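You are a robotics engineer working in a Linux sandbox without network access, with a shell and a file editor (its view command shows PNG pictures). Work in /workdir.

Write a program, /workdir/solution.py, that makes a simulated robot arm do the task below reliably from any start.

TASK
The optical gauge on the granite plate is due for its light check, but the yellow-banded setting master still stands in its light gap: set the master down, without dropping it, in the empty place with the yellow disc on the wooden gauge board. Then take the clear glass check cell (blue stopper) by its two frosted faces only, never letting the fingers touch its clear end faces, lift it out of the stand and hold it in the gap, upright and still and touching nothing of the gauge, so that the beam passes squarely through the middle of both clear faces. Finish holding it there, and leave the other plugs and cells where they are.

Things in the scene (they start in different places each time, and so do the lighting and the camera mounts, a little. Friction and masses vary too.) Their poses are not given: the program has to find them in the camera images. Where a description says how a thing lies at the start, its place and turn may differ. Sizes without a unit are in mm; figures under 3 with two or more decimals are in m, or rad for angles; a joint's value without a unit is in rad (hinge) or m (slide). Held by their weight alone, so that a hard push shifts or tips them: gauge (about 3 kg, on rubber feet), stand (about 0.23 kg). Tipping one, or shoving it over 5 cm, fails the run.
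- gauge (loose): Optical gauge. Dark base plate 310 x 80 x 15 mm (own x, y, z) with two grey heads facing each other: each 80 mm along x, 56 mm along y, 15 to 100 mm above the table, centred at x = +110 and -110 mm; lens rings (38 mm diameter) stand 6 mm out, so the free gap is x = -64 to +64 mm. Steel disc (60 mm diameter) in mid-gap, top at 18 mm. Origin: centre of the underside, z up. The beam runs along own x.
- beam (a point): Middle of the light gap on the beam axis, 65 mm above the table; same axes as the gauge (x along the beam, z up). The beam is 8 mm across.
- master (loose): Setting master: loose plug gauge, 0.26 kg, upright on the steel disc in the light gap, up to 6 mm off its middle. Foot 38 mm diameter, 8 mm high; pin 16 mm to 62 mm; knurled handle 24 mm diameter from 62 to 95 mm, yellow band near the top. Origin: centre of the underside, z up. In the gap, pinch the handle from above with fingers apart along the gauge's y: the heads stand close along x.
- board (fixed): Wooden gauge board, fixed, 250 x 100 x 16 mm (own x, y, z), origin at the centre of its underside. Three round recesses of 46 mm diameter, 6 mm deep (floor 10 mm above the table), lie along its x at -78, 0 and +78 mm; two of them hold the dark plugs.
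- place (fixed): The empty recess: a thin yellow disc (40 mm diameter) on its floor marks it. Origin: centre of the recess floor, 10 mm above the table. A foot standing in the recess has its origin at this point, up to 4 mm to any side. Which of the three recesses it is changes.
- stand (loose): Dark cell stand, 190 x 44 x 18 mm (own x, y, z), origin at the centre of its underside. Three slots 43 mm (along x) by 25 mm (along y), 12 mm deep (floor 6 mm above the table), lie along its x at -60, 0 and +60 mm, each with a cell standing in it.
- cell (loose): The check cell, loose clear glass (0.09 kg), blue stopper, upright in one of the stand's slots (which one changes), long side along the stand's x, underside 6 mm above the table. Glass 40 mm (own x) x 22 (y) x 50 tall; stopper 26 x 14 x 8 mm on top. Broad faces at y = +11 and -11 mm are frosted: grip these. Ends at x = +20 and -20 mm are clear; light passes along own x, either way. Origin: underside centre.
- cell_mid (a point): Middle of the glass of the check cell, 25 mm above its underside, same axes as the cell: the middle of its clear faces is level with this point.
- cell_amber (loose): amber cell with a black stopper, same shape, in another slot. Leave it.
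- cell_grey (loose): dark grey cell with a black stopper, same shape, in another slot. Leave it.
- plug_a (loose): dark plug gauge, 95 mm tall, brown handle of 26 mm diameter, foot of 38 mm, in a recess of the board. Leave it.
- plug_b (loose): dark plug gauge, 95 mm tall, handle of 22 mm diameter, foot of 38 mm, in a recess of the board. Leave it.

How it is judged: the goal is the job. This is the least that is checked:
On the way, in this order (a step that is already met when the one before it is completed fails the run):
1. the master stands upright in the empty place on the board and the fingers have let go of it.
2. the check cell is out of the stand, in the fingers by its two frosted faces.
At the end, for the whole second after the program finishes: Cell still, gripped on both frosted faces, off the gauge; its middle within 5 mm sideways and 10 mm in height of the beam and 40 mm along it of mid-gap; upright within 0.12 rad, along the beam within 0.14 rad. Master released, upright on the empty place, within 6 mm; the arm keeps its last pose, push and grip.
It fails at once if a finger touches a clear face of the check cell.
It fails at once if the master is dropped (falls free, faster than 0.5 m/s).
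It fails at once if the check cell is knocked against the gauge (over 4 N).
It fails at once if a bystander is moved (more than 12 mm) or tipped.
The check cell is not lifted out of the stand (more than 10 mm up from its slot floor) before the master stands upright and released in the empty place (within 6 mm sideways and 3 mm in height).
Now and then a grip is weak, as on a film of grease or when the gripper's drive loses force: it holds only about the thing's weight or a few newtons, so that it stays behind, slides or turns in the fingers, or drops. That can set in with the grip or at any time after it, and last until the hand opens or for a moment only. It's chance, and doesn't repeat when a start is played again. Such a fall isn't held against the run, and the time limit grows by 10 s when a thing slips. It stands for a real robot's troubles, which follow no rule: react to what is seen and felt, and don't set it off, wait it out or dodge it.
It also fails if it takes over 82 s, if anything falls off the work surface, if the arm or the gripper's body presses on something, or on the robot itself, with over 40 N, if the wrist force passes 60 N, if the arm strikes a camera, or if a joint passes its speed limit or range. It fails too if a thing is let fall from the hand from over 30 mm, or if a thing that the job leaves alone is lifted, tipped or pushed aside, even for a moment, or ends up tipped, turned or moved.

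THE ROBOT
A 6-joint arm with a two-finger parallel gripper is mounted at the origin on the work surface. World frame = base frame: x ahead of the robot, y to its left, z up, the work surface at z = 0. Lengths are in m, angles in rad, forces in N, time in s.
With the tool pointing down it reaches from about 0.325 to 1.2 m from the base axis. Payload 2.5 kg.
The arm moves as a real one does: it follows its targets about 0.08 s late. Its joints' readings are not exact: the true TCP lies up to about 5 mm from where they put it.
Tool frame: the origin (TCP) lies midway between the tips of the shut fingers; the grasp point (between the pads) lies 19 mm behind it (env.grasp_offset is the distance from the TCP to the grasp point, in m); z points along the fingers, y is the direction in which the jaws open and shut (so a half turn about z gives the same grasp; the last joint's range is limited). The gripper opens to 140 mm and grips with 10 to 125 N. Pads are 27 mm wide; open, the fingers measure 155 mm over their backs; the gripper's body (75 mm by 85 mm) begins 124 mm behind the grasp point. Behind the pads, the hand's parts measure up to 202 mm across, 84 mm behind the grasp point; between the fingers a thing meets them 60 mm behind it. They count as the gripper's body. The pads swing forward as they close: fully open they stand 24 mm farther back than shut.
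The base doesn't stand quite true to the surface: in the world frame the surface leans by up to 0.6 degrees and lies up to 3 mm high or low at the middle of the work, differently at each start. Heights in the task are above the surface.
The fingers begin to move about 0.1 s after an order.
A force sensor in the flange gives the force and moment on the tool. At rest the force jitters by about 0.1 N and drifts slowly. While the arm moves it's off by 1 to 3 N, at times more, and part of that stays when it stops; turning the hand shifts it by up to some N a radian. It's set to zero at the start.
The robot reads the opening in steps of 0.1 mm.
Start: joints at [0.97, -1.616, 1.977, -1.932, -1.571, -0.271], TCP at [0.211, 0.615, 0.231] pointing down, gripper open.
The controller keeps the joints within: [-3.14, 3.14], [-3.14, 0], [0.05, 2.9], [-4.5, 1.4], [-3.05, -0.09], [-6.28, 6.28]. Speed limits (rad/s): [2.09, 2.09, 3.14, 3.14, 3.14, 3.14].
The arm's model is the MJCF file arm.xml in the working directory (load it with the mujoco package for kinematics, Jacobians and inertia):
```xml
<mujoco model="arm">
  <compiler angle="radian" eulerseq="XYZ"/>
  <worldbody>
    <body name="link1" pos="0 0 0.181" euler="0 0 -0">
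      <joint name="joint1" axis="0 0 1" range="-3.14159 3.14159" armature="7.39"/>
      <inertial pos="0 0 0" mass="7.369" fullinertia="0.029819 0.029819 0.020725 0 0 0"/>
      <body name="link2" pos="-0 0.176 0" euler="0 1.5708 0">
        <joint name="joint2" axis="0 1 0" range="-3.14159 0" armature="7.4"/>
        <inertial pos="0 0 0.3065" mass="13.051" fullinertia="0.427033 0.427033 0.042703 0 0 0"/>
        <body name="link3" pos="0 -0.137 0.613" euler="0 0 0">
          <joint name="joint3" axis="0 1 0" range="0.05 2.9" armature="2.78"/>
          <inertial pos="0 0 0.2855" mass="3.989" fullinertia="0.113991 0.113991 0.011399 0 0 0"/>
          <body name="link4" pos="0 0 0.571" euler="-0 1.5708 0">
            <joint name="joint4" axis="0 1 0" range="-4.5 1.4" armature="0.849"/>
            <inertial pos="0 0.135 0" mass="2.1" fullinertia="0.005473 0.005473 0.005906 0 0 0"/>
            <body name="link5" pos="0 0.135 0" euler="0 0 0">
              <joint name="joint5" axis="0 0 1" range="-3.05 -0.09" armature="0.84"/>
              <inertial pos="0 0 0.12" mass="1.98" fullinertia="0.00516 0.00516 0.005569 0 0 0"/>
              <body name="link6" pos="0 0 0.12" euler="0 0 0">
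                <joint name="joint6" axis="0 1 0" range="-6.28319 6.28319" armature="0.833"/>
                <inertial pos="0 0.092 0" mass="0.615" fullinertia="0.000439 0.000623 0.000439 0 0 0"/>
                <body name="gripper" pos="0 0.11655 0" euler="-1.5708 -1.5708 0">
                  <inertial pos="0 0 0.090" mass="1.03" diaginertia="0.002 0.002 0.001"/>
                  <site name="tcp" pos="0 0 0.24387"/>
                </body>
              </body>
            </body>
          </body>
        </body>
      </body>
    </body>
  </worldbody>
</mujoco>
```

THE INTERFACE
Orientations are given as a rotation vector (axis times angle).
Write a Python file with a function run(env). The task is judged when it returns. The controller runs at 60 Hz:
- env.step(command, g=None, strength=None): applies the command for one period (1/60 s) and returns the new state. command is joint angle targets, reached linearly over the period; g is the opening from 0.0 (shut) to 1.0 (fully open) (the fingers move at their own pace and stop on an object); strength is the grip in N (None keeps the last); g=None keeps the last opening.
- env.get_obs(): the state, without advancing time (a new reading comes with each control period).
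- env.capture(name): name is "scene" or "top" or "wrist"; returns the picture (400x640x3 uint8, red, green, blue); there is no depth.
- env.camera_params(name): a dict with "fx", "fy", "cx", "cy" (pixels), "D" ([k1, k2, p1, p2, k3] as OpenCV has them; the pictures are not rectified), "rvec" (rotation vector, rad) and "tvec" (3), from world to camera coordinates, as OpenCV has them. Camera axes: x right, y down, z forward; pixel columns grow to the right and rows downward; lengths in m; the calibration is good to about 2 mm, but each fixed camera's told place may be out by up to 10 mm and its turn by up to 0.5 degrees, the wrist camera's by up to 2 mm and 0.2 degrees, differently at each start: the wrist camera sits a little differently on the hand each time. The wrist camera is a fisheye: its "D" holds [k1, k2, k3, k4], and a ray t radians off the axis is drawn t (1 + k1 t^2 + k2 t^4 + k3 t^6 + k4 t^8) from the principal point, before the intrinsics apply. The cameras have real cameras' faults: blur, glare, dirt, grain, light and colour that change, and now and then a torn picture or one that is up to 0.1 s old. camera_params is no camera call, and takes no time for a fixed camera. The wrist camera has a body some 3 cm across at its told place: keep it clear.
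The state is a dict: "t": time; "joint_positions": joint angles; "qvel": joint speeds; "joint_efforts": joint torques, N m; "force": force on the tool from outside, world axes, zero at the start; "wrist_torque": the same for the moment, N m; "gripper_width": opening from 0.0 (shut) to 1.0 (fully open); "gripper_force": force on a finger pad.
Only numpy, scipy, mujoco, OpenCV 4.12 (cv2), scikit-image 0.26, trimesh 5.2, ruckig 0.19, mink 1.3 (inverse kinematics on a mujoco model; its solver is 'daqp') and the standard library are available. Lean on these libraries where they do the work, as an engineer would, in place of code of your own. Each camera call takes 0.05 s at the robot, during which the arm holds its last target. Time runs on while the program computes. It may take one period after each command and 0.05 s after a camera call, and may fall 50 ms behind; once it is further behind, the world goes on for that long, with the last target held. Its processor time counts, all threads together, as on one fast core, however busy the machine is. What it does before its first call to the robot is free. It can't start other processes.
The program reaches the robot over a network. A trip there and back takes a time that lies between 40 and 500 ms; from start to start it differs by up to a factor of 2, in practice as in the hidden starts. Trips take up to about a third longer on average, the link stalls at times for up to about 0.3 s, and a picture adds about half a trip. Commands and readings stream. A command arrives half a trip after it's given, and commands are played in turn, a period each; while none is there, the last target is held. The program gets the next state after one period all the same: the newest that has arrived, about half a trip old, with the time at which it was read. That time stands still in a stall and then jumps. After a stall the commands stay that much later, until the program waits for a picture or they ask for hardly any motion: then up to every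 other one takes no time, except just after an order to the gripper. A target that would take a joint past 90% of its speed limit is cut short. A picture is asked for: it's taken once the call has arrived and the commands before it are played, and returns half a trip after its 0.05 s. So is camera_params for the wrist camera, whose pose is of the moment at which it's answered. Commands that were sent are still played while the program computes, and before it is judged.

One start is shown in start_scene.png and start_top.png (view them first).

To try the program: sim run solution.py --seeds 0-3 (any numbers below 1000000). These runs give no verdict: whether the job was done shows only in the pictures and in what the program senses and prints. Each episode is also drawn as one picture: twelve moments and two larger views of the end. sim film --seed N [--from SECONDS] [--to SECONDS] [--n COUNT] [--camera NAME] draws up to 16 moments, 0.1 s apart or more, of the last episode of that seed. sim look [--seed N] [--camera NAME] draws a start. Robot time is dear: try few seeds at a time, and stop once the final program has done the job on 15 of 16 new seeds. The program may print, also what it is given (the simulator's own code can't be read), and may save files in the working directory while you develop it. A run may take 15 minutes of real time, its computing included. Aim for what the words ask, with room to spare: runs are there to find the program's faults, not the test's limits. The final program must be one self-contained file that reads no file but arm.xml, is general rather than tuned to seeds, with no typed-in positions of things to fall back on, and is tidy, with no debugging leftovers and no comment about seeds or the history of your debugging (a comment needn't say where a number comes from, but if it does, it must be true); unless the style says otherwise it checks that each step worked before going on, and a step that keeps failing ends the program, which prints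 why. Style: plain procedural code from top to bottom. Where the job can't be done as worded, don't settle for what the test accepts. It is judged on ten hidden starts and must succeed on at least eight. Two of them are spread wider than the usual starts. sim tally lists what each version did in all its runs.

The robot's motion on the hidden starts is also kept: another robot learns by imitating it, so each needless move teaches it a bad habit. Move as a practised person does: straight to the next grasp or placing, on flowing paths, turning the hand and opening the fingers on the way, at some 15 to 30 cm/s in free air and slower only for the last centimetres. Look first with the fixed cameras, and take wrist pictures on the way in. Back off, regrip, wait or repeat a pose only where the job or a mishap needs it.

```bash
cd /workdir; ls -la; cat arm.xml | head -5; sim --help; nproc; python -V
```

View /workdir/start_scene.png

View /workdir/start_top.png

```text
total 752
drwxr-xr-x  3 agent agent   4096 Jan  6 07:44 .
drwxr-xr-x 23 root  root    4096 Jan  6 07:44 ..
-rw-r--r--  1 agent agent   1916 Jan  1  1970 arm.xml
drwxr-xr-x  2 agent agent   4096 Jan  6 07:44 pics
-rw-r--r--  1 agent agent 363430 Jan  1  1970 start_scene.png
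-rw-r--r--  1 agent agent 385909 Jan  1  1970 start_top.png
<mujoco model="arm">
  <compiler angle="radian" eulerseq="XYZ"/>
  <worldbody>
    <body name="link1" pos="0 0 0.181" euler="0 0 -0">
      <joint name="joint1" axis="0 0 1" range="-3.14159 3.14159" armature="7.39"/>
usage: sim [-h] {run,look,film,tally} ...

positional arguments:
  {run,look,film,tally}

options:
  -h, --help            show this help message and exit
4
Python 3.13.15
```

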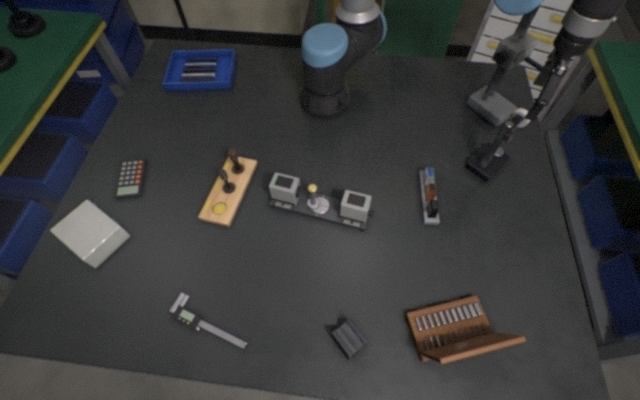

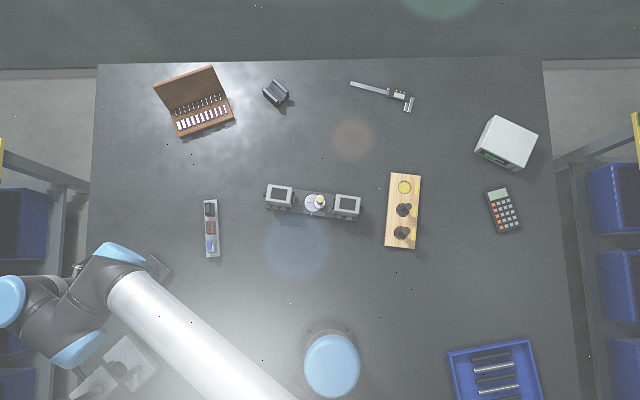

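```bash
cd /workdir; for c in run look film tally; do sim $c --help; done; ls pics; sim tally
```

```bash
cd /workdir; for s in 0 1 2 3; do sim look --seed $s; done; sim look --seed 0 --camera wrist; ls pics
```

```text
usage: sim run [-h] [--seeds SEEDS] [--film] program

positional arguments:
  program

options:
  -h, --help     show this help message and exit
  --seeds SEEDS
  --film
usage: sim look [-h] [--seed SEED] [--camera CAMERA]

options:
  -h, --help       show this help message and exit
  --seed SEED
  --camera CAMERA
usage: sim film [-h] [--seed SEED] [--from START] [--to STOP] [--n N]
                [--camera CAMERA]

options:
  -h, --help       show this help message and exit
  --seed SEED
  --from START
  --to STOP
  --n N
  --camera CAMERA
usage: sim tally [-h] [program]

positional arguments:
  program

options:
  -h, --help  show this help message and exit
no runs yet
```

```text
picture: /workdir/pics/look_1.png
picture: /workdir/pics/look_2.png
picture: /workdir/pics/look_3.png
picture: /workdir/pics/look_4.png
picture: /workdir/pics/look_5.png
look_1.png
look_2.png
look_3.png
look_4.png
look_5.png
```

View /workdir/pics/look_1.png

View /workdir/pics/look_2.png

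View /workdir/pics/look_5.png

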